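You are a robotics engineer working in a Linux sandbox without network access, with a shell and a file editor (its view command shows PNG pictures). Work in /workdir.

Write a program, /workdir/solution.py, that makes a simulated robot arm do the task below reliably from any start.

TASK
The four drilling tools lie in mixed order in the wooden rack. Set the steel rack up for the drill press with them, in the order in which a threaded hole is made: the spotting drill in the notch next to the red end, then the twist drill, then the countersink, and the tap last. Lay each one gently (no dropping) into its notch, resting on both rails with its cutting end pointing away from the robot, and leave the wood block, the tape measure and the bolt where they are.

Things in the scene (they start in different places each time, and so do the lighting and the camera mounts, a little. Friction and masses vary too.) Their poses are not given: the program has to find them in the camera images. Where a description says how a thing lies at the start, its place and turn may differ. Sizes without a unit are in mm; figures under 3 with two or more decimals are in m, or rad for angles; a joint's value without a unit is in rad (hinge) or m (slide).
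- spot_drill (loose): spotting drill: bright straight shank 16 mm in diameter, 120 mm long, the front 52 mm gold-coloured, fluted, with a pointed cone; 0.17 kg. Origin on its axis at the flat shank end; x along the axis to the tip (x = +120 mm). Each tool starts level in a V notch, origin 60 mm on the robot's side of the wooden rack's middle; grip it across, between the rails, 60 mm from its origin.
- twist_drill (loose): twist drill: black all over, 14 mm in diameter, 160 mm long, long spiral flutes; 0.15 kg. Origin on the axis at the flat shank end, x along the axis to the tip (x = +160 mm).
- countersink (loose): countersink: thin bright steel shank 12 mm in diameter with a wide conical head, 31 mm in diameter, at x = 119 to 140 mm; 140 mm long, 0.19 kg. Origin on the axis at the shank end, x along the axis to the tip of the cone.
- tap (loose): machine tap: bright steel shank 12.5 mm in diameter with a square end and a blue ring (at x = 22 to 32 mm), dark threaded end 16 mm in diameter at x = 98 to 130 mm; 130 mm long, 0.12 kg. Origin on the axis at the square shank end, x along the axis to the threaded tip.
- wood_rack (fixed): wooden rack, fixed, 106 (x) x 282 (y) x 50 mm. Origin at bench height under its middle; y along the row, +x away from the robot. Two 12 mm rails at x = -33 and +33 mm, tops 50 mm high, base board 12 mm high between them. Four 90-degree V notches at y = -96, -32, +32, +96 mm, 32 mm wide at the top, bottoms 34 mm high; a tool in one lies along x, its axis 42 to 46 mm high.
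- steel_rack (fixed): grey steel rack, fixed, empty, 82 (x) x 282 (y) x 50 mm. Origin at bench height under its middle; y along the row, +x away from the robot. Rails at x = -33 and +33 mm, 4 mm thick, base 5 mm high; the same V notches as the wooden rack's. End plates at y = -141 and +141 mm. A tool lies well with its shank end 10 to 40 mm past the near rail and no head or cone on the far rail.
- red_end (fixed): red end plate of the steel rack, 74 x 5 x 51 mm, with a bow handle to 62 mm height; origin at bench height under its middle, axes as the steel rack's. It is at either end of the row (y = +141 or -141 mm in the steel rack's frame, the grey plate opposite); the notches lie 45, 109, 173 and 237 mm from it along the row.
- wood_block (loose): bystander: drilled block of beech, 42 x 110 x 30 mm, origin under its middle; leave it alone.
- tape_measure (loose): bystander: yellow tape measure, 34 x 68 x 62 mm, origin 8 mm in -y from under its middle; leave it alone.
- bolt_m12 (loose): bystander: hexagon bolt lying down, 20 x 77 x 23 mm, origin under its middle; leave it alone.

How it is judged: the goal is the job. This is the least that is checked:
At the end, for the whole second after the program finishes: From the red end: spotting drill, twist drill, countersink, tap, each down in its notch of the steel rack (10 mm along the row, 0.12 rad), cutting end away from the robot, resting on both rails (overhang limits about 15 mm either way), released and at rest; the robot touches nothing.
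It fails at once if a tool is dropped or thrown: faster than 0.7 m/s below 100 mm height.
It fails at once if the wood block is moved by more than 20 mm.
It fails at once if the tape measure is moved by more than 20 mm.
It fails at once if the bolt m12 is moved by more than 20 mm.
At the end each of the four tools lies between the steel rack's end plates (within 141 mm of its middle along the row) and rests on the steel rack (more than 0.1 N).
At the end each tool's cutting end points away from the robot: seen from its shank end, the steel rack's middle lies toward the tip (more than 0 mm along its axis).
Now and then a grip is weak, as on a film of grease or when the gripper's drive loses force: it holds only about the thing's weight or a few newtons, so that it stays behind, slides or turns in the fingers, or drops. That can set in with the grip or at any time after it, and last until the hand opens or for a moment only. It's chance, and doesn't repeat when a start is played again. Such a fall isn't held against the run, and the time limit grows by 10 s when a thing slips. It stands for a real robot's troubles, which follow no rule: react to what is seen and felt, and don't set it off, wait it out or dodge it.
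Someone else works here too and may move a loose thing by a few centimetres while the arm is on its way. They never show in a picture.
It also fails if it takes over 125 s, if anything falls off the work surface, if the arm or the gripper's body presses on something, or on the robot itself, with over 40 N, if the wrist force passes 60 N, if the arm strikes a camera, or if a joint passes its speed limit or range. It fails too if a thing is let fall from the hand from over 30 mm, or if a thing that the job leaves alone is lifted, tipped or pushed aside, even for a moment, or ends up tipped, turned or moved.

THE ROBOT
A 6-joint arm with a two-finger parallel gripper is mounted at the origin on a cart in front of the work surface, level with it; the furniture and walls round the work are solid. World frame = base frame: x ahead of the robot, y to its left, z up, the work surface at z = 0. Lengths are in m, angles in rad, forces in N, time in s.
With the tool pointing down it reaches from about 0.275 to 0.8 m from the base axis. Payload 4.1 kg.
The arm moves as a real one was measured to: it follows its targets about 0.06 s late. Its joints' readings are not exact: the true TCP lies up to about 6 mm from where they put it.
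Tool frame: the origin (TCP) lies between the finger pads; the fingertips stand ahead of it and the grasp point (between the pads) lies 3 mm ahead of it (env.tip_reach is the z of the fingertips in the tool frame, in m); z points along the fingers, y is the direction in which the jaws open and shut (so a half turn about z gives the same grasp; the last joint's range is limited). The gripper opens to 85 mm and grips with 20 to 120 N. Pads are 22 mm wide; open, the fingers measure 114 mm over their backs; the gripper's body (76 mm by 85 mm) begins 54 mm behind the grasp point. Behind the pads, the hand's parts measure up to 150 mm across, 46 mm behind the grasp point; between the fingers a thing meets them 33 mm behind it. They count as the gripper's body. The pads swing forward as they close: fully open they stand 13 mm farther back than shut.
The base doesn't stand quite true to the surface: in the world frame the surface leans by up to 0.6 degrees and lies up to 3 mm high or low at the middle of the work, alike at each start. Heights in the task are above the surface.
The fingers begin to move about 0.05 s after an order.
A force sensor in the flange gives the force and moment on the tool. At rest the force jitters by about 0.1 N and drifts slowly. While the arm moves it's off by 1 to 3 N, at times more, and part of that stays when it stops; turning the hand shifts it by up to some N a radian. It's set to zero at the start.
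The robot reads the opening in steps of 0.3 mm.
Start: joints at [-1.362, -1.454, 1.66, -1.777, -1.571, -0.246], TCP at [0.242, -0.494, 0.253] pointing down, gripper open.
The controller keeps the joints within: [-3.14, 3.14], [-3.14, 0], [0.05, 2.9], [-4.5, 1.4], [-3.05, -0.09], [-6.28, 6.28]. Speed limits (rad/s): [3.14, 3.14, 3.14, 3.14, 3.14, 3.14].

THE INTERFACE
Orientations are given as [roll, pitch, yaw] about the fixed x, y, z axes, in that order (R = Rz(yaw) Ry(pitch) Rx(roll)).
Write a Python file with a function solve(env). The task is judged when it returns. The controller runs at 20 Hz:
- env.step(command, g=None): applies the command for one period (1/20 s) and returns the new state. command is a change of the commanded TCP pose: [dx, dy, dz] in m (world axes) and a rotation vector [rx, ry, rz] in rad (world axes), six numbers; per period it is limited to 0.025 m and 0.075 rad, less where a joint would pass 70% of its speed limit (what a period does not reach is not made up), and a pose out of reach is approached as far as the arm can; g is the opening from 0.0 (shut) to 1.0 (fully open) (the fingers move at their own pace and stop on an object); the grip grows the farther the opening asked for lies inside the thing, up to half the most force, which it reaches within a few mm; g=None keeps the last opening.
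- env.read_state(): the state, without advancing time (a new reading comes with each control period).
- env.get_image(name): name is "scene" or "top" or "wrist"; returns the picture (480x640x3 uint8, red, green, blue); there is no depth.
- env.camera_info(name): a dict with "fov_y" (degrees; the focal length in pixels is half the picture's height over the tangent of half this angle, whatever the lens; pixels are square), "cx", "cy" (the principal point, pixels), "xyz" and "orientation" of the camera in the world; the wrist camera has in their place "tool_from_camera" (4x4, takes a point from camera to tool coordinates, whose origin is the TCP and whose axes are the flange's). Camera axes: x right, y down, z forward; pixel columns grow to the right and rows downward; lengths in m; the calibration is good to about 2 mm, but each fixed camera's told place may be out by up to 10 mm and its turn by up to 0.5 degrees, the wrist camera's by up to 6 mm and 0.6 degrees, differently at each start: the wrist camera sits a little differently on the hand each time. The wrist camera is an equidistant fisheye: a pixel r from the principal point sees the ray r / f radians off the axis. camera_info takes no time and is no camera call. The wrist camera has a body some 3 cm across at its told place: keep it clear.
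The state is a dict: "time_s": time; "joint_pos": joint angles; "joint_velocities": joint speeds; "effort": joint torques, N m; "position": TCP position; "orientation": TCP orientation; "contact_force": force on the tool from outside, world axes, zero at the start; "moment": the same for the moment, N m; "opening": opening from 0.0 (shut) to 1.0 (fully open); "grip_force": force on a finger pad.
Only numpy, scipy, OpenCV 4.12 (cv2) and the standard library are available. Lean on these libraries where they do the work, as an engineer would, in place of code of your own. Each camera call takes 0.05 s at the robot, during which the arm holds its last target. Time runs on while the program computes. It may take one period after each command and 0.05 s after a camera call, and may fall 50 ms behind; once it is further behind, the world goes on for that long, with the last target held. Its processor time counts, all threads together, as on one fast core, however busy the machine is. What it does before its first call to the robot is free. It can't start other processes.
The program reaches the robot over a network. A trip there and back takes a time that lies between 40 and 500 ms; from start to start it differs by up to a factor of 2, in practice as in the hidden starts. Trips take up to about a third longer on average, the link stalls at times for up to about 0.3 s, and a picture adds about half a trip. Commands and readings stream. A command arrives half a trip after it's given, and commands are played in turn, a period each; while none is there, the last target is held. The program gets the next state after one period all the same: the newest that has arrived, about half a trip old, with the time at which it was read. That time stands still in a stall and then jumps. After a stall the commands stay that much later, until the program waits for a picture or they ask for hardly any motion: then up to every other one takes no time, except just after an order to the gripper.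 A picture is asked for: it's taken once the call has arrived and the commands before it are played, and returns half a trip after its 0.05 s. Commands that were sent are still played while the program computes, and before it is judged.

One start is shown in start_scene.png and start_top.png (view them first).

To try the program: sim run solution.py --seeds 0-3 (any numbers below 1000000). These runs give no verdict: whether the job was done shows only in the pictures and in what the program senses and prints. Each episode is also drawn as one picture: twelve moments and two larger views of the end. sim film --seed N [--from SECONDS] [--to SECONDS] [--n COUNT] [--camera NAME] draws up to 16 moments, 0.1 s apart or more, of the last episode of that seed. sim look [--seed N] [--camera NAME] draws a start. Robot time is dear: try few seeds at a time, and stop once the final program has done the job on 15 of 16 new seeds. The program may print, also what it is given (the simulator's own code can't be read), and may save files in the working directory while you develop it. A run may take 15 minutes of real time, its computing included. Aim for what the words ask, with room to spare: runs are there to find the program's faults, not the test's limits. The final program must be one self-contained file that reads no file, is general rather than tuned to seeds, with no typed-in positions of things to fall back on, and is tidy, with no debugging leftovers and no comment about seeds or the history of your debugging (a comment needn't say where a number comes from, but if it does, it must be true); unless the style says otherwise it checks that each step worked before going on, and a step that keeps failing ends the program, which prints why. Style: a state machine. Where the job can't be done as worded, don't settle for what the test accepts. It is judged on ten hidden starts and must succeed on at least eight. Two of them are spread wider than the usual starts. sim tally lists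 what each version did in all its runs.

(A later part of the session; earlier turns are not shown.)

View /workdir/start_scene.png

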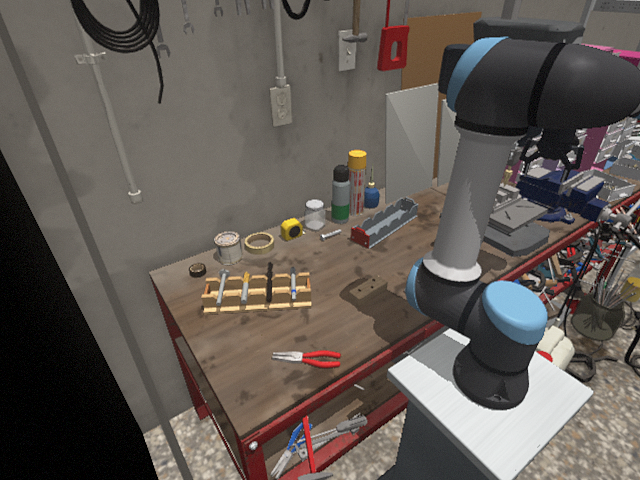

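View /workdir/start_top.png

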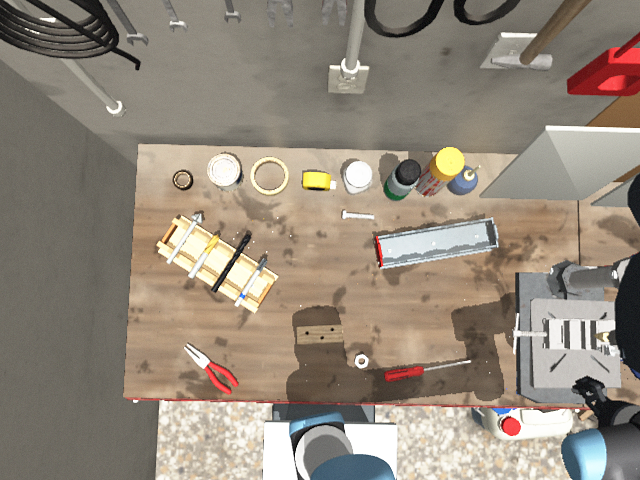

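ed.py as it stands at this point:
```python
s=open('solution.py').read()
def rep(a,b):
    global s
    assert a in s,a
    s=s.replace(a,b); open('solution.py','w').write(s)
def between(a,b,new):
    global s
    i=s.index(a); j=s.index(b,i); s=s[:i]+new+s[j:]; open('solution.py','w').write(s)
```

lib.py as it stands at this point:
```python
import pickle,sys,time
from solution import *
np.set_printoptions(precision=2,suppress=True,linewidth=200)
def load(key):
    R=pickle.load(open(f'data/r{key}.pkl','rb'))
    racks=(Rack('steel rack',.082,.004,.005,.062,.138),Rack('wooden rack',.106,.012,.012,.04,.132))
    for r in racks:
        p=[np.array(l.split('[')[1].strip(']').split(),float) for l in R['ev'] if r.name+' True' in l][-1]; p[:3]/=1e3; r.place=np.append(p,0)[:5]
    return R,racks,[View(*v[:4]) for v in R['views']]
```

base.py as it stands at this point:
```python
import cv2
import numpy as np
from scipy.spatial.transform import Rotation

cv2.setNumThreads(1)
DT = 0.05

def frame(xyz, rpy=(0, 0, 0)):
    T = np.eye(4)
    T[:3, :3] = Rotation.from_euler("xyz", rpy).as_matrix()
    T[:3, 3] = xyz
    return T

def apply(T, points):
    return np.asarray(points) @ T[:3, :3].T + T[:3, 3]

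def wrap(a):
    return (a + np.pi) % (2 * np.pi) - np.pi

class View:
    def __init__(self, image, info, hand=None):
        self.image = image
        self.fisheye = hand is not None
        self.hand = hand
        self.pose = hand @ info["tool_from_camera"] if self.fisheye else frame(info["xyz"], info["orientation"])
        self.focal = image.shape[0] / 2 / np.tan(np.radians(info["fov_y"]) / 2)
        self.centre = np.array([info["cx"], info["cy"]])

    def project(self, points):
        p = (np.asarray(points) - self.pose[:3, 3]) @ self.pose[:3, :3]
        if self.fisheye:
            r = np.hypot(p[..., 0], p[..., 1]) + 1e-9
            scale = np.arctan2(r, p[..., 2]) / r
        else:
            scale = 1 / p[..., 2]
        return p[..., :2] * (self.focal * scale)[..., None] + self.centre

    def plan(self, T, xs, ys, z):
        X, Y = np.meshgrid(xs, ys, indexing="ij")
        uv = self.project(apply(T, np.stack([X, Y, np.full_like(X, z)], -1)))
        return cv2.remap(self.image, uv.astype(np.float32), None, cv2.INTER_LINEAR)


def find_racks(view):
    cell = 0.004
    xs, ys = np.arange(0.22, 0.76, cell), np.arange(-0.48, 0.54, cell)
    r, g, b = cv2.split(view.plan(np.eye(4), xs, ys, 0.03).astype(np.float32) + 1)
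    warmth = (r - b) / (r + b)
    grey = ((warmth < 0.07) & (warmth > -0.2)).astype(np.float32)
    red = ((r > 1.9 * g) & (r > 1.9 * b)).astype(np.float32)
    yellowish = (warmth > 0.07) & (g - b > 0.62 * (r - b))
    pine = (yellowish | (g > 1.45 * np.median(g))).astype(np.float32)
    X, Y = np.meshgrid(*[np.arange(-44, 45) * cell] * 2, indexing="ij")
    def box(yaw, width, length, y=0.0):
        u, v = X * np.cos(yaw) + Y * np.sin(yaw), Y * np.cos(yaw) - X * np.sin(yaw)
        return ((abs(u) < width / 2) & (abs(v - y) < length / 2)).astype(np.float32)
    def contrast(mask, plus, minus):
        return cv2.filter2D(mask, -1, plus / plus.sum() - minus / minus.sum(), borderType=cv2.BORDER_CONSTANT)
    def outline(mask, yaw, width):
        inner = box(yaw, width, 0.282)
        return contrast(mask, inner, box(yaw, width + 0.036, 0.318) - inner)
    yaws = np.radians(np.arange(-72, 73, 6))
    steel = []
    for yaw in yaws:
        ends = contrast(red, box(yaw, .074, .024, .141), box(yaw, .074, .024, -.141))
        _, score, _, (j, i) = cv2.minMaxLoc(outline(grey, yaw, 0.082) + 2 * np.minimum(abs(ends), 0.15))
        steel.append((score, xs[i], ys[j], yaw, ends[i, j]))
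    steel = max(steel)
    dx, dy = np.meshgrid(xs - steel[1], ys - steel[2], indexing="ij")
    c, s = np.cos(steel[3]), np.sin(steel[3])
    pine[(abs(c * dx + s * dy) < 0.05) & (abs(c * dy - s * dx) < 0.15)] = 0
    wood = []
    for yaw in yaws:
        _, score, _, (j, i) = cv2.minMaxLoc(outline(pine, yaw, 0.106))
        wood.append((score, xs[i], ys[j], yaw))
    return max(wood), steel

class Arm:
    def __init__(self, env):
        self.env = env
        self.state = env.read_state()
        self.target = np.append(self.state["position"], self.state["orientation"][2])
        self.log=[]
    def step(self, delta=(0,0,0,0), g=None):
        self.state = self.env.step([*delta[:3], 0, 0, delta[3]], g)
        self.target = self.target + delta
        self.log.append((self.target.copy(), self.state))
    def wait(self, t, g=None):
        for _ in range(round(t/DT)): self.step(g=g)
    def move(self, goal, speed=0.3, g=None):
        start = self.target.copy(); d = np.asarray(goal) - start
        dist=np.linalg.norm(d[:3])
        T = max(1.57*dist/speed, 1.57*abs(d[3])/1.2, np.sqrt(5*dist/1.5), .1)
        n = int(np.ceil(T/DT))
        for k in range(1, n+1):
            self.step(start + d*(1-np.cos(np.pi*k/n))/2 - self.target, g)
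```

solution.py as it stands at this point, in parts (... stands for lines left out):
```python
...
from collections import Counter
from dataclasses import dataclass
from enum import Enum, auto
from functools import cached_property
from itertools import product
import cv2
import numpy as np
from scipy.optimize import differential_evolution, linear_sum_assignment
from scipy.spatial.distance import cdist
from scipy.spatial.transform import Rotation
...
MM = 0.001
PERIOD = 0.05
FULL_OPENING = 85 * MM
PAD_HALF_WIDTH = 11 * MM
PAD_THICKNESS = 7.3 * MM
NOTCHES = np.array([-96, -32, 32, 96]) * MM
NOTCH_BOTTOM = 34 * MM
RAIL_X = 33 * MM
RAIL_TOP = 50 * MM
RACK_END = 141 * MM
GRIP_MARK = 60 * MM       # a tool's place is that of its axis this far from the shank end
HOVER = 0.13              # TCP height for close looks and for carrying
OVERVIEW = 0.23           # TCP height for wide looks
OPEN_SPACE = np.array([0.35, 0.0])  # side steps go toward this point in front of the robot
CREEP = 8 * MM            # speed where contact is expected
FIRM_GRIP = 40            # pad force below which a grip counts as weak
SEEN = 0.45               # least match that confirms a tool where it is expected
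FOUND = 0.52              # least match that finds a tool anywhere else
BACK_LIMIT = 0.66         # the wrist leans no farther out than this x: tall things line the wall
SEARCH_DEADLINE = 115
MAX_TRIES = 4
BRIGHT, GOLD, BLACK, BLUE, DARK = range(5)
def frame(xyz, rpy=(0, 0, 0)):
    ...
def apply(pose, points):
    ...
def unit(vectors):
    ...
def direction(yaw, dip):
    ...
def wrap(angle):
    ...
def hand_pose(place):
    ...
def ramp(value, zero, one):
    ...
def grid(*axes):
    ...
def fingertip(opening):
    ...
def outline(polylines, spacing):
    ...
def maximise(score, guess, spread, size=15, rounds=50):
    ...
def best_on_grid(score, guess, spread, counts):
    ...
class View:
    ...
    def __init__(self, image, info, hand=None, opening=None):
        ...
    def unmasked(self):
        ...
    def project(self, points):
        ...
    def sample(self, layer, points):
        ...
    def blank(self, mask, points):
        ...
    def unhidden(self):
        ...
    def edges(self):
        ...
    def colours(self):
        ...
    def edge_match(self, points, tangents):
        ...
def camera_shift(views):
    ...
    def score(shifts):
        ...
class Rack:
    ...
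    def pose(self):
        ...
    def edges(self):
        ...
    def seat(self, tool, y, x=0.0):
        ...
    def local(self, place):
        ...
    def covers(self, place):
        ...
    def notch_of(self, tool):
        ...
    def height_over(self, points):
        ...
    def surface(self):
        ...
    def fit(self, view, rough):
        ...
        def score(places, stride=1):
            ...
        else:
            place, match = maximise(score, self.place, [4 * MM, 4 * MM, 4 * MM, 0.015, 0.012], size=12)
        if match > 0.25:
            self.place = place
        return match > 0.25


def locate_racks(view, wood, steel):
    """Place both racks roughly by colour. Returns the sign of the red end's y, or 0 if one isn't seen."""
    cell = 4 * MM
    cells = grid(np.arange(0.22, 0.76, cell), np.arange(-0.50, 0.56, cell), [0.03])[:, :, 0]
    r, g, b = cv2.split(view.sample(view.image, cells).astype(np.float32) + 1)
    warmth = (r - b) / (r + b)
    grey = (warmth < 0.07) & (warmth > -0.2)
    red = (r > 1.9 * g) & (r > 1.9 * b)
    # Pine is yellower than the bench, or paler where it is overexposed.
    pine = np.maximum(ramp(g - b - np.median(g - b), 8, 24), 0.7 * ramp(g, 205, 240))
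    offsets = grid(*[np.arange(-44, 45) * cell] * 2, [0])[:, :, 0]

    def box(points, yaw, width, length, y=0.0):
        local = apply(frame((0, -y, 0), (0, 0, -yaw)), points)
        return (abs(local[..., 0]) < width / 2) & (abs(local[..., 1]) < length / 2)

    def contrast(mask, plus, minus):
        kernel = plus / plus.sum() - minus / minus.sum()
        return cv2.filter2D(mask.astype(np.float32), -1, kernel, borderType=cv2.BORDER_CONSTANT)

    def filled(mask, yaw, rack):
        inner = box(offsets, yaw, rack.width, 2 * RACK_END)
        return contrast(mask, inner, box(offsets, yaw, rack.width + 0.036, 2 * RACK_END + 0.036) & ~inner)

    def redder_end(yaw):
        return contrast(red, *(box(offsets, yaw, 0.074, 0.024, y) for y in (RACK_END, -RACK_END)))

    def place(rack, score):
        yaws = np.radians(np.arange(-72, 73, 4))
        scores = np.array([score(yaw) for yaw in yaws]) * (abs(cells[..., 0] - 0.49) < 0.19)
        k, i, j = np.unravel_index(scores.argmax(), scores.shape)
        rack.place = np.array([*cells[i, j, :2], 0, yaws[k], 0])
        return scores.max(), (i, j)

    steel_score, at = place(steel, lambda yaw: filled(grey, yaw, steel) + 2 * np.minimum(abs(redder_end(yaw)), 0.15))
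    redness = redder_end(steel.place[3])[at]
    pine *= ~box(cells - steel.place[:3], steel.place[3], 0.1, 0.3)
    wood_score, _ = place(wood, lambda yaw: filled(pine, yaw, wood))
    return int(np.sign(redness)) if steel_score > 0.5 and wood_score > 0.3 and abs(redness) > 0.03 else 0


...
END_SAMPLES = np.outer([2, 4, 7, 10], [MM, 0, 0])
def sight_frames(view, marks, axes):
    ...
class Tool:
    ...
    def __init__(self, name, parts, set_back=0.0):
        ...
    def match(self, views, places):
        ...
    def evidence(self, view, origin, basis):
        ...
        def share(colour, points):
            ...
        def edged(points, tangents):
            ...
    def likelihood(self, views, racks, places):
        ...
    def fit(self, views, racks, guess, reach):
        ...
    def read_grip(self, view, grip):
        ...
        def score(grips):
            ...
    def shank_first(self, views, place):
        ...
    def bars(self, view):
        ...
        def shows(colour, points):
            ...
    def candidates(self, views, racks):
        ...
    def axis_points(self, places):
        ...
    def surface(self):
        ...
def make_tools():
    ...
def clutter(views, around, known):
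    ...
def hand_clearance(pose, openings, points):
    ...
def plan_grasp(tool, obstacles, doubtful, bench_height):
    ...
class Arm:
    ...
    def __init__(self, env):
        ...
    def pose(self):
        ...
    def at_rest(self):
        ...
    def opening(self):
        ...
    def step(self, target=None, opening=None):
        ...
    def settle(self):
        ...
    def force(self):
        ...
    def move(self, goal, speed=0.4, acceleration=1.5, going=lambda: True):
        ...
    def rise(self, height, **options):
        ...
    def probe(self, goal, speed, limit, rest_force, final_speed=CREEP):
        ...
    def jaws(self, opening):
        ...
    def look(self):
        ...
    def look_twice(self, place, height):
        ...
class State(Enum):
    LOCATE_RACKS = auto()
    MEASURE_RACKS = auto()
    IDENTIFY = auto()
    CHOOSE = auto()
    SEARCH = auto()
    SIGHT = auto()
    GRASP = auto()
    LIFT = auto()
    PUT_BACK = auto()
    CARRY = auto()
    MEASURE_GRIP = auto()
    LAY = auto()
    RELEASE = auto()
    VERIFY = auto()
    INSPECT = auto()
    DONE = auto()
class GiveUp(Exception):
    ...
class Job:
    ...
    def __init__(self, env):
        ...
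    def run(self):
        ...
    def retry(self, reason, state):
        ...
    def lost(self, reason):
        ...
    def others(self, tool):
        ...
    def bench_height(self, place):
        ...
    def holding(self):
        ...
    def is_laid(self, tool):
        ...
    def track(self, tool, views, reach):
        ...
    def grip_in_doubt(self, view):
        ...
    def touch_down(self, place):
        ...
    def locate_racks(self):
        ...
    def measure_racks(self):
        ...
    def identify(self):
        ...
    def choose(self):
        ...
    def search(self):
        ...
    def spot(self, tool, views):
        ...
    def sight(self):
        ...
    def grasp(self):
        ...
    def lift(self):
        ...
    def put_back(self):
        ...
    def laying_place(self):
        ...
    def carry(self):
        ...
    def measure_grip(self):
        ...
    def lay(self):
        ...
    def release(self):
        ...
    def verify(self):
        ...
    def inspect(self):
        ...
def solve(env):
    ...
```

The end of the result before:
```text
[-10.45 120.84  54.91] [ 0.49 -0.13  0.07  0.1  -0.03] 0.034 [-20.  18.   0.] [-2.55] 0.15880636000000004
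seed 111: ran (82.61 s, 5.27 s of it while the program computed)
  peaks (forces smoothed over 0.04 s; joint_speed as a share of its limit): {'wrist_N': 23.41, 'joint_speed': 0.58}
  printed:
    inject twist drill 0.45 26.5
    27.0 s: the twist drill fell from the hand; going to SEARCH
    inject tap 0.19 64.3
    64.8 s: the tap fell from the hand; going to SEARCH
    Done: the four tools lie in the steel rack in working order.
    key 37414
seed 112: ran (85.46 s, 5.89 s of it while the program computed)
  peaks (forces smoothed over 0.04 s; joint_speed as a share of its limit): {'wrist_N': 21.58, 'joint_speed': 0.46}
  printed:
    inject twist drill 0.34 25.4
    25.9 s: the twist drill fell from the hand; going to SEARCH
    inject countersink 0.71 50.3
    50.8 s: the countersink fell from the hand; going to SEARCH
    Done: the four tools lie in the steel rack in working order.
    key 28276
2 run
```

```bash
cd /workdir; awk 'length>120{print FILENAME": "NR" "length}' solution.py; python3 -m pyflakes solution.py 2>&1 | head; sed -n 1,50p solution.py; sed -n '/^# -* tools/,/^# -* arm/p' solution.py
```

```bash
cd /workdir; sed -n '/^# -* arm/,$p' solution.py
```

```text
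solution.py: 455 125
solution.py: 594 123
"""Move four drilling tools from the wooden rack to the steel rack, in working order.

The top camera gives the racks roughly. Everything finer comes from fitting edge and
colour models to wrist pictures. The job itself is the state machine in class Job.
Units are metres, radians, seconds and newtons.
"""
from collections import Counter
from dataclasses import dataclass
from enum import Enum, auto
from functools import cached_property
from itertools import product

import cv2
import numpy as np
from scipy.optimize import differential_evolution, linear_sum_assignment
from scipy.spatial.distance import cdist
from scipy.spatial.transform import Rotation

cv2.setNumThreads(1)

MM = 0.001
PERIOD = 0.05

FULL_OPENING = 85 * MM
PAD_HALF_WIDTH = 11 * MM
PAD_THICKNESS = 7.3 * MM

NOTCHES = np.array([-96, -32, 32, 96]) * MM
NOTCH_BOTTOM = 34 * MM
RAIL_X = 33 * MM
RAIL_TOP = 50 * MM
RACK_END = 141 * MM

GRIP_MARK = 60 * MM       # a tool's place is that of its axis this far from the shank end
HOVER = 0.13              # TCP height for close looks and for carrying
OVERVIEW = 0.23           # TCP height for wide looks
OPEN_SPACE = np.array([0.35, 0.0])  # side steps go toward this point in front of the robot
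CREEP = 8 * MM            # speed where contact is expected
FIRM_GRIP = 40            # pad force below which a grip counts as weak
SEEN = 0.45               # least match that confirms a tool where it is expected
FOUND = 0.52              # least match that finds a tool anywhere else
BACK_LIMIT = 0.66         # the wrist leans no farther out than this x: tall things line the wall
SEARCH_DEADLINE = 115
MAX_TRIES = 4

BRIGHT, GOLD, BLACK, BLUE, DARK = range(5)


# ---------------------------------------------------------------- geometry

# ---------------------------------------------------------------- tools

END_SAMPLES = np.outer([2, 4, 7, 10], [MM, 0, 0])


def sight_frames(view, marks, axes):
    """Per tool pose, its shank end and axes along the tool, across the line of sight and toward the camera."""
    across = unit(np.cross(view.pose[:3, 3] - marks, axes))
    return (marks - GRIP_MARK * axes)[:, None], np.stack([axes, across, np.cross(axes, across)], 1)


class Tool:
    """A solid of revolution. Its parts are (from, to, first radius, last radius, colour), in mm.

    A place is (x, y, z, yaw, dip): where the grip mark is, and where the cutting end points.
    """

    def __init__(self, name, parts, set_back=0.0):
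        self.name = name
        self.set_back = set_back  # a nose-heavy tool is laid this much nearer the robot
        self.radius, self.length = parts[0][2] * MM, parts[-1][1] * MM
        self.shank_colour = parts[0][4]
        self.rest_height = NOTCH_BOTTOM + self.radius * np.sqrt(2)
        self.place = None         # None while it isn't known
        self.notch = None         # y of its notch in the steel rack
        sides = [[(x0 * MM, side * r0 * MM, 0), (x1 * MM, side * r1 * MM, 0)]
                 for (x0, x1, r0, r1, _), side in product(parts, (-1, 1))]
        self.sides = outline(sides, 5 * MM)
        arc = np.array([(0, np.sin(a), np.cos(a)) for a in np.linspace(-0.9, 0.9, 5)]) * self.radius
        self.rim = outline([arc, -arc], 5 * MM)
        # A wide head shows as a cone, or end-on as a ring, and the shank's edges do not run on through it.
        x0, x1, r0, _, _ = parts[-1]
        self.headed = r0 * MM > 2 * self.radius
        self.last_grip = (parts[0][1] * MM - PAD_HALF_WIDTH if self.headed else self.length - 7 * MM) - GRIP_MARK
        self.cone = outline([[(x0 * MM, side * r0 * MM, 0), (x1 * MM, 0, 0)] for side in (-1, 1)], 4 * MM)
        self.crown = outline([[((x0 - 4) * MM, r0 * MM * np.sin(a), r0 * MM * np.cos(a))
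                               for a in np.linspace(0, 2 * np.pi, 17)]], 6 * MM)
        self.run_on = outline([[((x0 + x) * MM, side * self.radius, 0) for x in (-4, 4)] for side in (-1, 1)], 3 * MM)
        self.patches = []         # colour, points that have it, points beside them that should not
        for x0, x1, r0, r1, colour in parts:
            if r0 == r1:
                xs = np.linspace(x0 + 1, x1 - 1, max(3, (x1 - x0) // 8))
                inside, beside = (grid(xs, (-y, y), [0]).reshape(-1, 3) * MM for y in (0.62 * r0, r0 + 3))
                self.patches.append((colour, inside, beside))

    def match(self, views, places):
        """For each place, how well the pictures show this tool there: about 1 at best."""
        axis = direction(places[:, 3], places[:, 4])
        shape, colour, head = zip(*(self.evidence(view, *sight_frames(view, places[:, :3], axis)) for view in views))
        parts, head = np.max(colour, axis=0), np.max(head, axis=0)  # a part may be hidden in one view
        return (np.mean(shape, axis=0) + 0.2 * parts.mean(axis=0) + 0.25 * parts.min(axis=0)
                - 0.35 * ramp(head, 0.4, 0.1))

    def evidence(self, view, origin, basis):
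        """Per pose, how well one view shows the tool's outline, the colour of each part, and its head."""
        def share(colour, points):
            return view.sample(view.colours[colour], origin + points @ basis).mean(axis=1)

        def edged(points, tangents):
            return view.edge_match(origin + points @ basis, tangents @ basis)

        butt = share(self.shank_colour, END_SAMPLES) - share(self.shank_colour, -END_SAMPLES)
        spill = np.mean([share(colour, beside) for colour, _, beside in self.patches], axis=0)
        shape, head = 0.5 * edged(*self.sides) + 0.05 * edged(*self.rim) + 0.08 * butt - 0.2 * spill, 1
        if self.headed:
            crown = edged(*self.crown)
            shape += 0.1 * crown
            head = np.maximum(edged(*self.cone), crown) - np.maximum(edged(*self.run_on), 0)
        return shape, [share(colour, inside) for colour, inside, _ in self.patches], head

    def likelihood(self, views, racks, places):
        """The match, marked down where the tool would be sunk in something, or a rail could pass for it."""
        points = self.axis_points(places)
        nearest = np.argmin([np.linalg.norm(points - rack.place[:3], axis=-1) for rack in racks], axis=0)
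        lowest = np.choose(nearest, [rack.height_over(points) for rack in racks]).min(axis=1)
        rail_like = np.any([rack.covers(places) & (abs(np.cos(places[:, 3] - rack.place[3])) < 0.3)
                            for rack in racks], axis=0)
        return self.match(views, places) - 0.4 * ramp(self.radius - lowest, 5 * MM, 12 * MM) - 0.15 * rail_like

    def fit(self, views, racks, guess, reach):
        """The likeliest place within `reach` of the guess, and its likelihood."""
        for spread in (reach, 4 * MM):
            guess, match = maximise(lambda places: self.likelihood(views, racks, places), guess,
                                    spread * np.array([1, 1, 1.3, 10, 25]), size=12, rounds=40)
        return guess, match

    def read_grip(self, view, grip):
        """How the shank shows the tool to sit in the hand, and whether that confirms the given grip.

        A grip is the grip mark's x and z in the tool frame, and the tool's dip relative to the hand.
        """
        clear_of_pads = PAD_HALF_WIDTH + 6 * MM
        if not clear_of_pads + 15 * MM < GRIP_MARK + grip[0] < 110 * MM:
            return grip, True  # nothing to go by: the shank end is between the pads or out of the picture
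        if self.shank_colour != BLACK:
            view = view.unmasked()  # a turned shank rises in front of the black fingers
        layer, radius = view.colours[self.shank_colour], self.radius
        flanks = grid(np.linspace(0.05, 1, 12), (-radius, radius), [0]).reshape(-1, 3)
        end = np.array([(0, np.sin(a), -np.cos(a)) for a in np.linspace(-1.4, 1.4, 9)]) * radius
        past_end = np.vstack([1.3 * end - [2 * MM, 0, 0], -END_SAMPLES - [0, 0, radius]])

        def score(grips):
            x, z, dip = grips.T
            axis = np.stack([-np.cos(dip), 0 * x, np.sin(dip)], -1) @ view.hand[:3, :3].T
            origin, basis = sight_frames(view, apply(view.hand, np.stack([x, 0 * x, z], -1)), axis)
            free = np.maximum(GRIP_MARK + x - clear_of_pads, 15 * MM)
            sides = flanks * np.stack([free, 1 + 0 * x, 0 * x], -1)[:, None]
            inside, beside, face, beyond = (view.sample(layer, origin + points @ basis).mean(axis=1) for points in
                                            (sides * [1, 0.6, 0], sides * [1, 1.4, 0], 0.7 * end + [2 * MM, 0, 0], past_end))
            slip = np.linalg.norm((grips - grip) / (15 * MM, 12 * MM, 1), axis=1)
            return (0.6 * view.edge_match(origin + sides @ basis, axis[:, None])
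                    + 0.15 * view.edge_match(origin + self.rim[0] @ basis, self.rim[1] @ basis)
                    + 0.15 * (inside + face - beyond) - 0.1 * beside - 0.03 * slip)

        tolerance = np.array([5 * MM, 5 * MM, 0.13])
        _, stayed = maximise(score, grip, tolerance, size=10)
        guess = best_on_grid(score, [grip[0], max(grip[1], 9 * MM), 0], [21 * MM, 9 * MM, 1.2], (15, 5, 81))
        found, moved = maximise(score, guess, [8 * MM, 8 * MM, 0.2])
        slipped = moved > stayed + 0.06 and np.any(abs(found - grip) > 1.5 * tolerance)
        return (found if moved > 0.36 else grip), stayed > 0.36 and not slipped

    def shank_first(self, views, place):
        """Swap the ends of a tool that is one colour and one width, if its wavy flutes come first."""
        if any(colour != BLACK for colour, _, _ in self.patches):
            return place
        pose = frame(place[:3], (0, place[4], place[3]))
        waviness = np.zeros(2)
        for view, (end, start) in product(views, enumerate((6 * MM, self.length - 56 * MM))):
            strip = grid(start - GRIP_MARK + np.arange(50) * MM, np.linspace(-10, 10, 41) * MM, [0])[:, :, 0]
            visible = view.sample(view.unhidden, apply(pose, strip)).min(axis=1) > 0.9
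            widths = view.sample(view.colours[BLACK], apply(pose, strip))[visible].sum(axis=1)
            if len(widths) > 20:
                waviness[end] += np.ptp(np.percentile(widths, (5, 75)))
        if waviness[0] <= waviness[1]:
            return place
        mark = place[:3] + (self.length - 2 * GRIP_MARK) * direction(*place[3:])
        return np.array([*mark, wrap(place[3] + np.pi), -place[4]])

    def bars(self, view):
        """Level places, at a few heights, where the view shows a bar of this tool's width and colours."""
        def shows(colour, points):
            u, v = view.project(points).round().astype(int).T
            layer = np.pad(view.colours[colour], 1)
            return layer[np.clip(v + 1, 0, layer.shape[0] - 1), np.clip(u + 1, 0, layer.shape[1] - 1)] > 0.3

        x, y = view.hand[:2, 3]
        cells = grid(x + np.arange(-0.2, 0.22, 4 * MM), y + np.arange(-0.3, 0.3, 4 * MM), (0.005, 0.04)).reshape(-1, 3)
        cells = cells[shows(self.shank_colour, cells) & (cells[:, 0] < BACK_LIMIT + 0.03)]
        flanks = grid((-15 * MM, 15 * MM), (-self.radius, self.radius), [0]).reshape(-1, 3)
        places = [np.empty((0, 5))]
        for yaw in np.radians(np.arange(0, 180, 5)) if len(cells) else ():
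            edged = view.edge_match(cells[:, None] + apply(frame((0, 0, 0), (0, 0, yaw)), flanks), direction(yaw, 0))
            marks = cells[edged > 0.2]
            places += [np.hstack([marks, np.tile((heading, 0), (len(marks), 1))]) for heading in (yaw, yaw - np.pi)]
        places = np.vstack(places)
        for colour, inside, _ in self.patches[::-1]:
            along = np.quantile(inside[:, 0], 0.4) - GRIP_MARK
            places = places[shows(colour, places[:, :3] + along * direction(places[:, 3], places[:, 4]))]
        return places

    def candidates(self, views, racks):
        """A few distinct places where the tool may lie: bars of the last view, given depth by all views."""
        view, camera = views[-1], views[-1].pose[:3, 3]
        bars = self.bars(view)
        scores = np.hstack([[], *(self.match([view], bars[i:i + 2000]) for i in range(0, len(bars), 2000))])
        ends = self.axis_points(bars[np.argsort(-scores)])[:, [0, -1]]
        heights = grid(*[np.arange(-5, 90, 9) * MM] * 2).reshape(-1, 2, 1)
        found = []
        while len(ends) and len(found) < 16:
            rays = ends[0] - camera
            butt, tip = np.swapaxes(camera + rays * (heights - camera[2]) / rays[:, 2:], 0, 1)
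            axis = unit(tip - butt)
            places = np.column_stack([(butt + tip) / 2 + (GRIP_MARK - self.length / 2) * axis,
                                      np.arctan2(axis[:, 1], axis[:, 0]), -np.arcsin(axis[:, 2])])
            likelihoods = self.likelihood(views, racks, places)
            found.append((likelihoods.max(), places[likelihoods.argmax()]))
            pixels = view.project(ends)
            ends = ends[abs(pixels - pixels[0]).max(axis=(1, 2)) > 12]
        return [place for _, place in sorted(found, key=lambda item: -item[0])[:4]]

    def axis_points(self, places):
        along = np.linspace(0, self.length, 28)[:, None] - GRIP_MARK
        return places[..., None, :3] + along * direction(places[..., 3], places[..., 4])[..., None, :]

    def surface(self):
        """World points on the tool's upper half."""
        x, radius, _ = self.sides[0].T
        points = [np.column_stack([x - GRIP_MARK, radius * np.cos(a), abs(radius) * np.sin(a)]) for a in (0, 0.6, 1.2)]
        return apply(frame(self.place[:3], (0, self.place[4], self.place[3])), np.vstack(points))


def make_tools():
    """The tools in working order."""
    return [
        Tool("spotting drill", [(0, 68, 8, 8, BRIGHT), (68, 113, 8, 8, GOLD), (113, 120, 8, 0, GOLD)]),
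        Tool("twist drill", [(0, 60, 7, 7, BLACK), (60, 130, 7, 7, BLACK), (130, 156, 7, 7, BLACK),
                             (156, 160, 7, 0, BLACK)], set_back=1 * MM),
        Tool("countersink", [(0, 119, 6, 6, BRIGHT), (122, 130, 15, 15, BRIGHT), (130, 141, 14, 0, BRIGHT)],
             set_back=2 * MM),
        Tool("tap", [(0, 22, 6.25, 6.25, BRIGHT), (22, 32, 6.25, 6.25, BLUE), (32, 98, 6.25, 6.25, BRIGHT),
                     (98, 130, 8, 8, DARK)]),
    ]


# ---------------------------------------------------------------- grasp planning

def clutter(views, around, known):
    """Points over whatever stands on the bench near a place, other than the known point clouds."""
    offsets = np.arange(-0.13, 0.13, 4 * MM)
    cells = grid(around[0] + offsets, around[1] + offsets, [15 * MM])[:, :, 0]
    taken = np.ones(cells.shape[:2], bool)
    for view in views:
        unexplained = view.unhidden.copy()
        for points in known:
            view.blank(unexplained, points)
        r, g, b = cv2.split(view.sample(cv2.blur(view.image, (3, 3)), cells).astype(np.float32))
        bench = (r - b > 0.05 * (r + b)) & (g - b > 0.25 * (r - b)) & (g - b < 0.68 * (r - b))
        taken &= ~bench & (view.sample(cv2.erode(unexplained, np.ones((13, 13))), cells) > 0.9)
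    taken = cv2.morphologyEx(taken.astype(np.uint8), cv2.MORPH_OPEN, np.ones((3, 3))) > 0
    return cells[taken] + [0, 0, 15 * MM]


def hand_clearance(pose, openings, points):
    """Per opening, the distance from the points to the space the hand sweeps on its way down to a pose."""
    x, y, z = ((points - pose[:3, 3]) @ pose[:3, :3] / MM).T
    gap = np.asarray(openings)[:, None] / 2 / MM
    # Boxes from the pads up to the body, in mm: half size in x, half size in y, start behind the fingertips.
    tiers = ((11, gap + 7.5, 0), (9, gap + 14.5, 8), (20, gap + 14.5, 38), (14, gap + 32.5, 43),
             (14, gap + 42, 58), (14, 66, 74), (38, 43, 72))
    distances = [np.maximum(np.maximum(abs(x) - half_x, z - fingertip(0) / MM + behind), abs(y) - half_y)
                 for half_x, half_y, behind in tiers]
    return np.min(np.broadcast_arrays(*distances), axis=(0, 2), initial=100) * MM


def plan_grasp(tool, obstacles, doubtful, bench_height):
    """The grasp with most room for the hand: (hand place, opening, grip), or None if none is clear.

    It is at the grip mark if possible, else where the fingers will still miss the steel rack's rails.
    """
    mark, yaw, axis = tool.place[:3], tool.place[3], direction(*tool.place[3:])
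    own = tool.surface()
    head = own[np.linalg.norm(np.cross(own - mark, axis), axis=1) > 2 * tool.radius]
    obstacles = np.vstack([obstacles[np.linalg.norm(obstacles - mark, axis=1) < 0.16], head])
    slacks = np.array([22, 14, 9, 6])
    openings = 2 * tool.radius + slacks * MM
    stations = np.array([0, -7, 7, -14, 14, -20, 20, 26, 32, -40, -48, -52, -56, 47, 54, 62, 72, 82, 92]) * MM
    options = []
    for along, depth, lean in product(stations[stations <= tool.last_grip], np.array([3, 9, 15, 18]) * MM, (0, -0.3, 0.3)):
        dip = np.clip(tool.place[4] + lean, -0.4, 0.4)
        point = mark + along * axis
        headroom = max(point[2] - bench_height, tool.radius) - 1 * MM - PAD_HALF_WIDTH * abs(np.sin(dip))
        depth = max(depth, fingertip(0) - headroom / np.cos(dip))
        place = np.array([*(point - depth * direction(yaw, dip + np.pi / 2)), yaw, dip])
        pose = hand_pose(place)
        room, maybe_room = (hand_clearance(pose, openings, points) / MM for points in (obstacles, doubtful))
        merits = (1.5 * np.minimum(room, 4) + 0.5 * np.clip(maybe_room, -8, 6) + 0.3 * np.minimum(slacks, 9)
                  + 0.1 * slacks - 0.05 * abs(along) / MM - 0.2 * depth / MM - max(-6 * lean, 15 * lean)
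                  - 4 * (20 * MM < abs(along) < 47 * MM))
        x, _, z = (mark - place[:3]) @ pose[:3, :3]
        options += [(merit, (place, opening, np.array([x, z, tool.place[4] - dip])))
                    for merit, opening in zip(merits[room > -3], openings[room > -3])]
    return max(options, key=lambda option: option[0])[1] if options else None


# ---------------------------------------------------------------- arm
```

```text
# ---------------------------------------------------------------- arm

class Arm:
    """Moves the hand between places (x, y, z, yaw, dip), works the gripper and takes wrist pictures."""

    def __init__(self, env):
        self.env = env
        self.camera = dict(env.camera_info("wrist"))
        self.state = env.read_state()
        self.target = np.array([*self.state["position"], wrap(self.state["orientation"][2] + np.pi), 0])
        self.commanded = self.pose
        self.least_grip = 0.0  # the lowest pad force since this was last reset

    @property
    def pose(self):
        return frame(self.state["position"], self.state["orientation"])

    @property
    def at_rest(self):
        return np.abs(self.state["joint_velocities"]).max() < 0.01

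    @property
    def opening(self):
        return self.state["opening"] * FULL_OPENING

    def step(self, target=None, opening=None):
        target = self.target if target is None else target
        pose = hand_pose(target)
        turn = Rotation.from_matrix(pose[:3, :3] @ self.commanded[:3, :3].T).as_rotvec()
        self.state = self.env.step([*(pose - self.commanded)[:3, 3], *turn],
                                   None if opening is None else opening / FULL_OPENING)
        self.target, self.commanded = target, pose
        self.least_grip = min(self.least_grip, self.state["grip_force"])

    def settle(self):
        """Wait until the arm is reported at rest on its target."""
        for _ in range(25):
            self.step()
            arrived = np.linalg.norm(self.state["position"] - self.target[:3]) < 1 * MM
            if arrived and self.at_rest:
                return

    def force(self):
        """The mean force on the hand over a short rest."""
        readings = []
        for _ in range(2):
            self.step()
            readings.append(self.state["contact_force"])
        return np.mean(readings, axis=0)

    def move(self, goal, speed=0.4, acceleration=1.5, going=lambda: True):
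        """Move smoothly along a line. Brakes and returns False once `going` no longer holds."""
        start, change = self.target, np.array(goal, float) - self.target
        change[3] = wrap(goal[3] - 0.7) + 0.7 - start[3]  # keeps the last joint within its range
        distance, angle = np.linalg.norm(change[:3]), np.linalg.norm(change[3:])
        swing = distance / min(np.hypot(*(start + change * share)[:2]) for share in (0, 0.5, 1))
        rate = 1 / max(distance / speed, angle / 1.2, (angle + swing) / 1.8, PERIOD)
        gain = 1 / max(distance / acceleration, angle / 5, PERIOD ** 2)
        rate = min(rate, np.sqrt(gain))
        times = np.arange(PERIOD / 2, 1 / rate + rate / gain + PERIOD / 2, PERIOD)
        shares = np.minimum(rate, gain * np.minimum(times, times[::-1]))
        for share in shares / shares.sum():
            if not going():
                for fade in (0.75, 0.5, 0.25):
                    self.step(self.target + change * share * fade)
                return False
            self.step(self.target + change * share)
        return True

    def rise(self, height, **options):
        return self.move([*self.target[:2], max(height, self.target[2]), *self.target[3:]], **options)

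    def probe(self, goal, speed, limit, rest_force, final_speed=CREEP):
        """Creep to a position, slowing near it. Returns the force that stopped the hand, or None."""
        fresh, waited = True, 0
        while waited < 4:
            felt = self.state["contact_force"] - rest_force
            if np.linalg.norm(felt) > limit:
                self.step(np.array([*self.state["position"], *self.target[3:]]))  # takes back the target's lead
                return felt
            to_go = np.linalg.norm(goal - self.target[:3])
            pace = np.interp(to_go, (9 * MM, 22 * MM), (final_speed, speed))
            stride = unit(goal - self.target[:3]) * min(to_go, pace * PERIOD) * fresh
            before = self.state["time_s"]
            self.step(self.target + [*stride, 0, 0])
            fresh = self.state["time_s"] > before  # without new readings the hand stands still
            waited += fresh and to_go < 1e-6
        return None

    def jaws(self, opening):
        """Order an opening and wait until the fingers reach it or stop on something."""
        start = self.opening
        self.step(opening=opening)
        for _ in range(30):
            before = self.state
            self.step()
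            stopped = self.state["time_s"] > before["time_s"] and self.state["opening"] == before["opening"]
            if abs(self.opening - opening) < 1.5 * MM or (stopped and self.opening < start - 3 * MM):
                return

    def look(self):
        self.settle()
        image = self.env.get_image("wrist")
        self.state = self.env.read_state()
        error = abs(self.pose - self.commanded)
        if self.at_rest and (error[:3, 3].max() > 1 * MM or error[:3, :3].max() > 0.005):
            self.commanded = self.pose  # the controller cut a command short; the next step makes it up
        return View(image, self.camera, self.pose, self.opening)

    def look_twice(self, place, height):
        """Two pictures of a place for depth, the second from straight above it."""
        above = np.array([*place[:2], height, place[3], 0])
        aside = 0.32 * height * direction(place[3] + np.pi / 2, 0)
        aside *= np.copysign(1, aside[:2] @ (OPEN_SPACE - above[:2]))
        views = []
        for goal in (above + [*aside, 0, 0], above):
            self.move(goal)
            views.append(self.look())
        return views


# ---------------------------------------------------------------- the job

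class State(Enum):
    LOCATE_RACKS = auto()
    MEASURE_RACKS = auto()
    IDENTIFY = auto()
    CHOOSE = auto()
    SEARCH = auto()
    SIGHT = auto()
    GRASP = auto()
    LIFT = auto()
    PUT_BACK = auto()
    CARRY = auto()
    MEASURE_GRIP = auto()
    LAY = auto()
    RELEASE = auto()
    VERIFY = auto()
    INSPECT = auto()
    DONE = auto()


class GiveUp(Exception):
    pass


class Job:
    """The state machine. Each state is the method of its name, which returns the next state."""

    def __init__(self, env):
        self.env, self.arm = env, Arm(env)
        self.home = self.arm.target
        self.doorway = self.home + [0.06, 0.24, 0, -0.7, 0]  # sideways first: the drill press stands ahead
        self.wood = Rack("wooden rack", 106 * MM, 12 * MM, 12 * MM, end_height=40 * MM, end_inside=132 * MM)
        self.steel = Rack("steel rack", 82 * MM, 4 * MM, 5 * MM, end_height=62 * MM, end_inside=138 * MM)
        self.racks = (self.steel, self.wood)
        self.tools = make_tools()
        self.tool = None        # the tool being worked on
        self.grasp_place = None
        self.approach_opening = None
        self.grip = None        # how the tool sits in the hand; see Tool.read_grip
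        self.grip_remeasured = False
        self.last_seen = None   # where a search begins
        self.failures = Counter()

    def run(self):
        state = State.LOCATE_RACKS
        while state is not State.DONE:
            state = getattr(self, state.name.lower())()

    def retry(self, reason, state):
        """Note a failed step and go to the state that deals with it, unless it keeps failing."""
        self.failures[reason] += 1
        if self.failures[reason] >= MAX_TRIES:
            raise GiveUp(f"{reason} ({MAX_TRIES} times)")
        print(f"{self.arm.state['time_s']:.1f} s: {reason}; going to {state.name}")
        return state

    def lost(self, reason):
        self.last_seen, self.tool.place = self.arm.target, None
        return self.retry(f"the {self.tool.name} {reason}", State.SEARCH)

    def others(self, tool):
        return [other for other in self.tools if other is not tool and other.place is not None]

    def bench_height(self, place):
        return min(self.racks, key=lambda rack: np.linalg.norm(rack.local(place))).place[2]

    def holding(self):
        return self.arm.opening > self.tool.radius

    def is_laid(self, tool):
        return (self.steel.notch_of(tool) == tool.notch
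                and abs(self.steel.local(tool.place)[0] + tool.set_back) < 9 * MM)

    def track(self, tool, views, reach):
        """Update a tool's place from views of where it should be. False if it isn't there."""
        slid = tool.place + np.outer(np.arange(-48, 49, 4) * MM, [*direction(*tool.place[3:]), 0, 0])
        place, match = tool.fit(views, self.racks, slid[tool.match(views, slid).argmax()], reach)
        if match > SEEN:
            tool.place = place
        return match > SEEN

    def grip_in_doubt(self, view):
        """Whether the tool is held firmly, but has been felt or seen to slip since its grip was measured."""
        if self.arm.state["grip_force"] < FIRM_GRIP:
            return False  # the rails will turn a loosely held tool level
        if self.arm.least_grip < FIRM_GRIP:
            return True
        return not (self.grip_remeasured or self.tool.read_grip(view, self.grip)[1])

    def touch_down(self, place):
        """Lower the held tool by feel until it rests in the bottom of its notch. False if it stays high."""
        arm = self.arm
        rest_force, across = arm.force(), direction(place[3] + np.pi / 2, 0)
        goal = place[:3] - [0, 0, 4 * MM]
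        felt = arm.probe(goal, 0.03, 2.5, rest_force)
        nudge = np.zeros(3)
        for _ in range(8):
            if felt is None or abs(felt @ across) < 0.45 * felt[2] or felt @ nudge < 0:
                break
            # One flank of the V pushes sideways: give way, toward the bottom.
            nudge = np.copysign(0.7 * MM, felt @ across) * across
            goal += nudge
            arm.step(arm.target + [*nudge, 0, 0])
            arm.force()
            arm.settle()
            felt = arm.probe(goal, CREEP, 2.5, rest_force)
        if arm.target[2] > place[2] + 3 * MM:
            # Perhaps only one end is down: ease the grip so that the rail can turn the tool level.
            arm.step(opening=arm.opening + 1.2 * MM)
            arm.probe(goal + [0, 0, 4 * MM], CREEP, 9, rest_force)
        return arm.target[2] < place[2] + 16 * MM

    # States

    def locate_racks(self):
        if self.arm.target is not self.home:  # a second try: get out of the picture again
            for place in (self.doorway, self.home):
                self.arm.move(place)
            self.arm.settle()
        view = View(self.env.get_image("top"), self.env.camera_info("top"))
        red_end = locate_racks(view, self.wood, self.steel)
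        if not red_end:
            return self.retry("the racks don't show in the top picture", State.LOCATE_RACKS)
        for tool, notch in zip(self.tools, -red_end * NOTCHES):
            tool.notch = notch
        self.arm.move(self.doorway)
        return State.MEASURE_RACKS

    def measure_racks(self):
        """Calibrate the wrist camera on the fingers, then measure both racks with it."""
        told = self.env.camera_info("wrist")
        views = {}
        for rack in self.racks:
            self.arm.move([*apply(rack.pose, (-0.02, 0, 0))[:2], OVERVIEW, rack.place[3], 0])
            views[rack] = self.arm.look()
        shift, match = camera_shift([View(view.image, told, view.hand) for view in views.values()])
        if match < 0.4:
            return self.retry("the finger pads don't show in the wrist pictures", State.MEASURE_RACKS)
        self.arm.camera["tool_from_camera"] = frame(shift) @ told["tool_from_camera"]
        for rack, view in views.items():
            if not rack.fit(View(view.image, self.arm.camera, view.hand, view.opening), rough=True):
                return self.retry(f"the {rack.name} doesn't match its picture", State.LOCATE_RACKS)
        return State.IDENTIFY

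    def identify(self):
        """Decide which tool lies in which notch of the wooden rack."""
        self.arm.move([*apply(self.wood.pose, (0.01, 0, 0))[:2], 0.18, self.wood.place[3], 0])
        view = self.arm.look()
        self.wood.fit(view, rough=False)
        seats = [np.array([self.wood.seat(tool, y) for y in NOTCHES]) for tool in self.tools]
        matches = np.array([tool.match([view], places) for tool, places in zip(self.tools, seats)])
        for i, j in zip(*linear_sum_assignment(matches, maximize=True)):
            self.tools[i].place = seats[i][j] if matches[i, j] > 0.7 * SEEN else None
        self.last_seen = self.arm.target
        return State.CHOOSE

    def choose(self):
        """Take the first tool still to be laid whose notch no other tool is in the way of."""
        if any(tool.place is None for tool in self.tools):
            return State.SEARCH
        waiting = [tool for tool in self.tools if not self.is_laid(tool)]
        if not waiting:
            return State.INSPECT
        for tool in sorted(waiting, key=lambda tool: self.wood.notch_of(tool) is not None):
            seat = tool.axis_points(self.steel.seat(tool, tool.notch))
            if all(cdist(seat, other.axis_points(other.place)).min() > 30 * MM for other in self.others(tool)):
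                self.tool = tool
                return State.SIGHT
        raise GiveUp("tools lie in one another's notches")

    def search(self):
        """Look for missing tools: first where they were last seen, then all over the work area."""
        self.arm.rise(HOVER)
        self.arm.step(opening=FULL_OPENING)
        first = np.clip(self.last_seen[:2], (0.33, -0.26), (0.56, 0.36))
        stations = sorted(grid((0.36, 0.56), (-0.2, 0.05, 0.3)).reshape(-1, 2), key=lambda p: np.linalg.norm(p - first))
        for station in (first, *stations):
            views = self.arm.look_twice([*station, 0, 0], OVERVIEW)
            for tool in self.tools:
                if tool.place is None:
                    self.spot(tool, views)
            if all(tool.place is not None for tool in self.tools):
                return State.CHOOSE
            if self.arm.state["time_s"] > SEARCH_DEADLINE:
                break
        raise GiveUp("can't find the " + " or the ".join(tool.name for tool in self.tools if tool.place is None))

    def spot(self, tool, views):
        """Set the tool's place if it shows anywhere in the views where no other tool is."""
        fits = [tool.fit(views, self.racks, guess, 12 * MM) for guess in tool.candidates(views, self.racks)]
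        for place, match in sorted(fits, key=lambda fit: -fit[1]):
            apart = (np.median(cdist(tool.axis_points(place), other.axis_points(other.place)).min(axis=1)) > 9 * MM
                     for other in self.others(tool))
            if match > FOUND and all(apart):
                tool.place = tool.shank_first(views, place)
                return

    def sight(self):
        """Measure the tool from close above, as it may have moved, and plan the grasp."""
        tool = self.tool
        self.arm.step(opening=FULL_OPENING)
        views = self.arm.look_twice(tool.place, HOVER)
        for rack in self.racks:
            if rack.covers(tool.place):
                rack.fit(views[-1], rough=False)
        if not self.track(tool, views, 15 * MM):
            return self.lost("isn't where it was")
        for rack in self.racks:
            if (notch := rack.notch_of(tool)) is not None:
                tool.place = rack.seat(tool, notch, rack.local(tool.place)[0])
                break
        else:
            tool.place = tool.shank_first(views, tool.place)
        if self.is_laid(tool):
            return State.CHOOSE
        known = [thing.surface() for thing in (*self.racks, *self.others(tool))]
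        doubtful = clutter(views, tool.place, [*known, tool.surface()])
        plan = plan_grasp(tool, np.vstack(known), doubtful, self.bench_height(tool.place))
        if plan is None:
            return self.retry(f"there is no room to grip the {tool.name}", State.SIGHT)
        self.grasp_place, self.approach_opening, self.grip = plan
        return State.GRASP

    def grasp(self):
        arm, place = self.arm, self.grasp_place
        back = np.array([*direction(place[3], place[4] - np.pi / 2), 0, 0])
        in_notch = any(rack.notch_of(self.tool) is not None for rack in self.racks)
        arm.jaws(self.approach_opening)
        arm.move(place + back * (HOVER - 0.02 - place[2]))
        arm.move(place + back * (fingertip(0) + self.tool.radius), speed=0.2 if in_notch else 0.08)
        arm.settle()
        # A tool that lies low is pinched with the very tips, so they feel for the bench first.
        lowest = place[2] - fingertip(0) * np.cos(place[4]) - PAD_HALF_WIDTH * abs(np.sin(place[4]))
        feel_for_bench = lowest < self.bench_height(place) + 4 * MM
        goal = place - back * 5 * MM * feel_for_bench
        speed, final_speed = (0.05, 0.04) if in_notch else (0.012, CREEP)
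        touched = arm.probe(goal[:3], speed, 4, arm.force(), final_speed) is not None
        if (arm.target - place) @ back > 5 * MM:
            arm.rise(HOVER)
            return self.retry(f"the fingers met something above the {self.tool.name}", State.SIGHT)
        if touched or feel_for_bench:
            arm.move(arm.target + back * (fingertip(0) - fingertip(arm.opening) + 1 * MM))
            arm.settle()
        self.grip[1] += (arm.target - place) @ back
        self.grasp_place = arm.target
        arm.jaws(0.0)
        if not self.holding() or arm.opening > 2 * self.tool.radius + 5 * MM:
            return self.retry(f"the fingers didn't close on the {self.tool.name}", State.RELEASE)
        return State.LIFT

    def lift(self):
        """Raise the tool a little and see whether it came along as it was gripped."""
        self.arm.rise(self.grasp_place[2] + 12 * MM, acceleration=0.4)
        view = self.arm.look()
        if not self.holding():
            return self.retry(f"the {self.tool.name} stayed behind", State.RELEASE)
        grip, as_planned = self.tool.read_grip(view, self.grip)
        askew = f"the {self.tool.name} has shifted in the fingers"
        if self.arm.state["grip_force"] < FIRM_GRIP:
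            return self.retry(f"the grip on the {self.tool.name} is weak", State.PUT_BACK)
        if not as_planned and not self.failures[askew]:  # a second time, it is carried as it sits
            return self.retry(askew, State.PUT_BACK)
        if not as_planned:
            self.grip = grip
        self.arm.least_grip, self.grip_remeasured = np.inf, False
        return State.CARRY

    def put_back(self):
        self.arm.probe(self.grasp_place[:3], 0.015, 3, self.arm.force())
        return State.RELEASE

    def laying_place(self):
        """The hand's place that puts the tool, gripped as it is, in its notch with the pads off the rails."""
        x, z, slant = self.grip
        place = self.steel.seat(self.tool, self.tool.notch, -self.tool.set_back)
        outward = np.clip((BACK_LIMIT - place[0] - x) / 0.2, 0, 0.4)
        place[4] = np.clip(-slant, -0.5, outward) if abs(slant) > 0.08 else 0
        place[:3] -= hand_pose(place)[:3, :3] @ (x, 0, z)
        pads = self.steel.local(apply(hand_pose(place), (0, 0, 12 * MM)))[0]
        free = [np.clip(pads, low * MM, high * MM) for low, high in ((-16, 16), (-99, -49), (49, 99))]
        place[:3] += (min(free, key=lambda x: abs(x - pads)) - pads) * direction(place[3], 0)
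        return place

    def carry(self):
        """Bring the tool over its notch and measure the rack again from there."""
        arm, above = self.arm, self.laying_place()
        above[2] = HOVER
        gently = dict(speed=0.25, acceleration=0.8, going=self.holding)
        if arm.rise(HOVER, **gently) and arm.move(above, **gently):
            view = arm.look()
            if self.holding():
                self.steel.fit(view, rough=False)
                if self.grip_in_doubt(view):
                    return self.retry(f"the {self.tool.name} has slipped in the hand", State.MEASURE_GRIP)
                return State.LAY
        return self.lost("fell from the hand")

    def measure_grip(self):
        """Step back from the rack, so that the bright shank stands out against the bench."""
        arm, place = self.arm, self.steel.seat(self.tool, self.tool.notch, self.grip[0] - 125 * MM)
        place[2] = HOVER + 30 * MM
        gently = dict(speed=0.2, acceleration=0.8, going=self.holding)
        if not (arm.rise(place[2], **gently) and arm.move(place, **gently)):
            return self.lost("fell from the hand")
        self.grip, _ = self.tool.read_grip(arm.look(), self.grip)
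        arm.least_grip, self.grip_remeasured = np.inf, True
        return State.CARRY

    def lay(self):
        """Stop just over the notch for a last check of the grip, then lower the tool onto the rails."""
        arm, place = self.arm, self.laying_place()
        droop = 50 * MM * abs(np.sin(self.grip[2] + place[4]))
        arm.move(place + [0, 0, 25 * MM + droop, 0, 0], speed=0.15, acceleration=0.8, going=self.holding)
        view = arm.look()
        if not self.holding():
            return self.lost("fell from the hand")
        if self.grip_in_doubt(view):
            return self.retry(f"the {self.tool.name} has slipped in the hand", State.MEASURE_GRIP)
        if not self.touch_down(place):
            arm.step(opening=0.0)
            arm.settle()
            return self.retry(f"the {self.tool.name} doesn't go down into its notch", State.MEASURE_GRIP)
        self.tool.place = self.steel.seat(self.tool, self.tool.notch, -self.tool.set_back)
        return State.RELEASE

    def release(self):
        self.arm.jaws(max(self.arm.opening, min(self.approach_opening, 2 * self.tool.radius + 14 * MM)))
        self.arm.rise(HOVER, speed=0.25)
        return State.VERIFY

    def verify(self):
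        """See where the tool that was just let go has come to rest."""
        self.arm.step(opening=FULL_OPENING)
        meant_to_be_laid = self.is_laid(self.tool)
        if not self.track(self.tool, self.arm.look_twice(self.tool.place, HOVER), 12 * MM):
            return self.lost("isn't where it was let go")
        if meant_to_be_laid and not self.is_laid(self.tool):
            return self.retry(f"the {self.tool.name} doesn't lie well in its notch", State.CHOOSE)
        return State.CHOOSE

    def inspect(self):
        """A last look at the whole rack, since a tool may have been disturbed after it was laid."""
        self.arm.step(opening=FULL_OPENING)
        views = self.arm.look_twice(self.steel.place, 0.18)
        self.steel.fit(views[-1], rough=False)
        for tool in self.tools:
            laid_at = tool.place
            if not (self.track(tool, views, 10 * MM) and self.is_laid(tool)):
                tool.place = laid_at
                if not self.track(tool, self.arm.look_twice(laid_at, HOVER), 12 * MM):
                    self.last_seen, tool.place = laid_at, None
        if all(tool.place is not None and self.is_laid(tool) for tool in self.tools):
            return State.DONE
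        return self.retry("the last look found a tool out of place", State.CHOOSE)


def solve(env):
    try:
        Job(env).run()
        print("Done: the four tools lie in the steel rack in working order.")
    except GiveUp as reason:
        print(f"Stopped: {reason}.")
```

```bash
cd /workdir; python3 - <<'E'
from ed import *
rep("def locate_racks(view","def find_racks(view"); rep("= locate_racks(view","= find_racks(view")
rep("self.spot(","self.find("); rep("def spot(","def find(")
between("            inside, beside, face, beyond","            slip = np.linalg",'''            zones = sides * [1, 0.6, 0], sides * [1, 1.4, 0], 0.7 * end + [2 * MM, 0, 0], past_end
            inside, beside, face, beyond = (view.sample(layer, origin + zone @ basis).mean(axis=1) for zone in zones)
''')
rep('''    options = []
    for along, depth, lean in product(stations[stations <= tool.last_grip], np.array([3, 9, 15, 18]) * MM, (0, -0.3, 0.3)):''','''    depths = np.array([3, 9, 15, 18]) * MM
    options = []
    for along, depth, lean in product(stations[stations <= tool.last_grip], depths, (0, -0.3, 0.3)):''')
rep("It is at the grip mark if possible, else where the fingers will still miss the steel rack's rails.","It is upright and at the grip mark if possible. `doubtful` points are obstacles that are less certain.")
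rep("SEARCH_DEADLINE = 115\n","SEARCH_DEADLINE = 115     # time after which a search is not widened\n")
rep("MAX_TRIES = 4\n","MAX_TRIES = 4             # the same failure this often ends the program\n")
between("    def grip_in_doubt","    def touch_down",'''    def check_grip(self, view):
        """True if the tool can be laid now; False if it has slipped and its grip must be measured first."""
        grip, unchanged = self.tool.read_grip(view, self.grip)
        if self.arm.state["grip_force"] < FIRM_GRIP:
            # It is loose and may go on moving: lay it at once, by what this view shows.
            if not unchanged:
                self.grip = grip
            return True
        return self.arm.least_grip >= FIRM_GRIP and (unchanged or self.grip_remeasured)

''')
rep("if self.grip_in_doubt(view):","if not self.check_grip(view):")
rep('''            arm.force()
            arm.settle()
''','''            arm.settle(at_least=3)
''')
rep('''    def settle(self):
        """Wait until the arm is reported at rest on its target."""
        for _ in range(25):''','''    def settle(self, at_least=1):
        """Wait some periods, until the arm is reported at rest on its target."""
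        for periods in range(1, 26):''')
rep("if arrived and self.at_rest:","if arrived and self.at_rest and periods >= at_least:")
rep('''            arm.step(opening=0.0)
            arm.settle()''','''            arm.step(opening=0.0)
            arm.settle(at_least=4)''')
rep("    def grasp(self):\n",'    def grasp(self):\n        """Go down round the tool, feeling for obstacles, and close the fingers on it."""\n')
rep("    def put_back(self):\n",'    def put_back(self):\n        """Return a badly gripped tool to where it lay, to grip it afresh."""\n')
import ed
s=ed.s; i=s.index("    def find(self"); j=s.index("    def sight(self"); blk=s[i:j]
rep(blk,""); rep("    def check_grip",blk+"    def check_grip")
E
cat > t17.py <<'E'
from lib import *
import glob
T=make_tools()[1]; n=bad=0
for f in glob.glob('data/r*.pkl'):
    try: R,racks,V=load(f[6:-4])
    except Exception: continue
    seen=set()
    for nm,ids,p,m,g in R.get('fits',[]):
        if nm==T.name and m>.65 and abs(p[3])<1.3 and tuple(ids) not in seen:
            seen.add(tuple(ids)); q=T.shank_first([V[i] for i in ids],p); n+=1
            if q is not p: bad+=1; print(f,ids,R['views'][ids[0]][4],p)
print(n,bad)
E
python3 t17.py; sim run solution.py --seeds 300
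```

```text
data/r28486.pkl [36, 37] inspect [ 0.55  0.29  0.04  0.4  -0.04]
data/r72876.pkl [56, 57] inspect [ 0.6  -0.17  0.04  0.34 -0.03]
data/r8349.pkl [15, 16] verify [ 0.42 -0.1   0.04 -0.06 -0.02]
data/r8349.pkl [31, 32] inspect [ 0.42 -0.1   0.04 -0.06 -0.02]
data/r39598.pkl [15, 16] verify [ 0.57 -0.27  0.04  0.06 -0.02]
data/r39598.pkl [31, 32] inspect [ 0.58 -0.27  0.03  0.07 -0.05]
data/r54171.pkl [10, 11] sight [ 0.48 -0.23  0.04 -0.46 -0.03]
data/r54171.pkl [15, 16] verify [ 0.57  0.08  0.04 -0.3   0.02]
data/r54171.pkl [31, 32] inspect [ 0.57  0.08  0.04 -0.31 -0.03]
48 9
seed 300: ran (67.84 s, 3.26 s of it while the program computed)
  peaks (forces smoothed over 0.04 s; joint_speed as a share of its limit): {'wrist_N': 14.64, 'joint_speed': 0.51}
  printed:
    Done: the four tools lie in the steel rack in working order.
seed 300 drawn, picture: /workdir/pics/film_38_300.png
1 run
```

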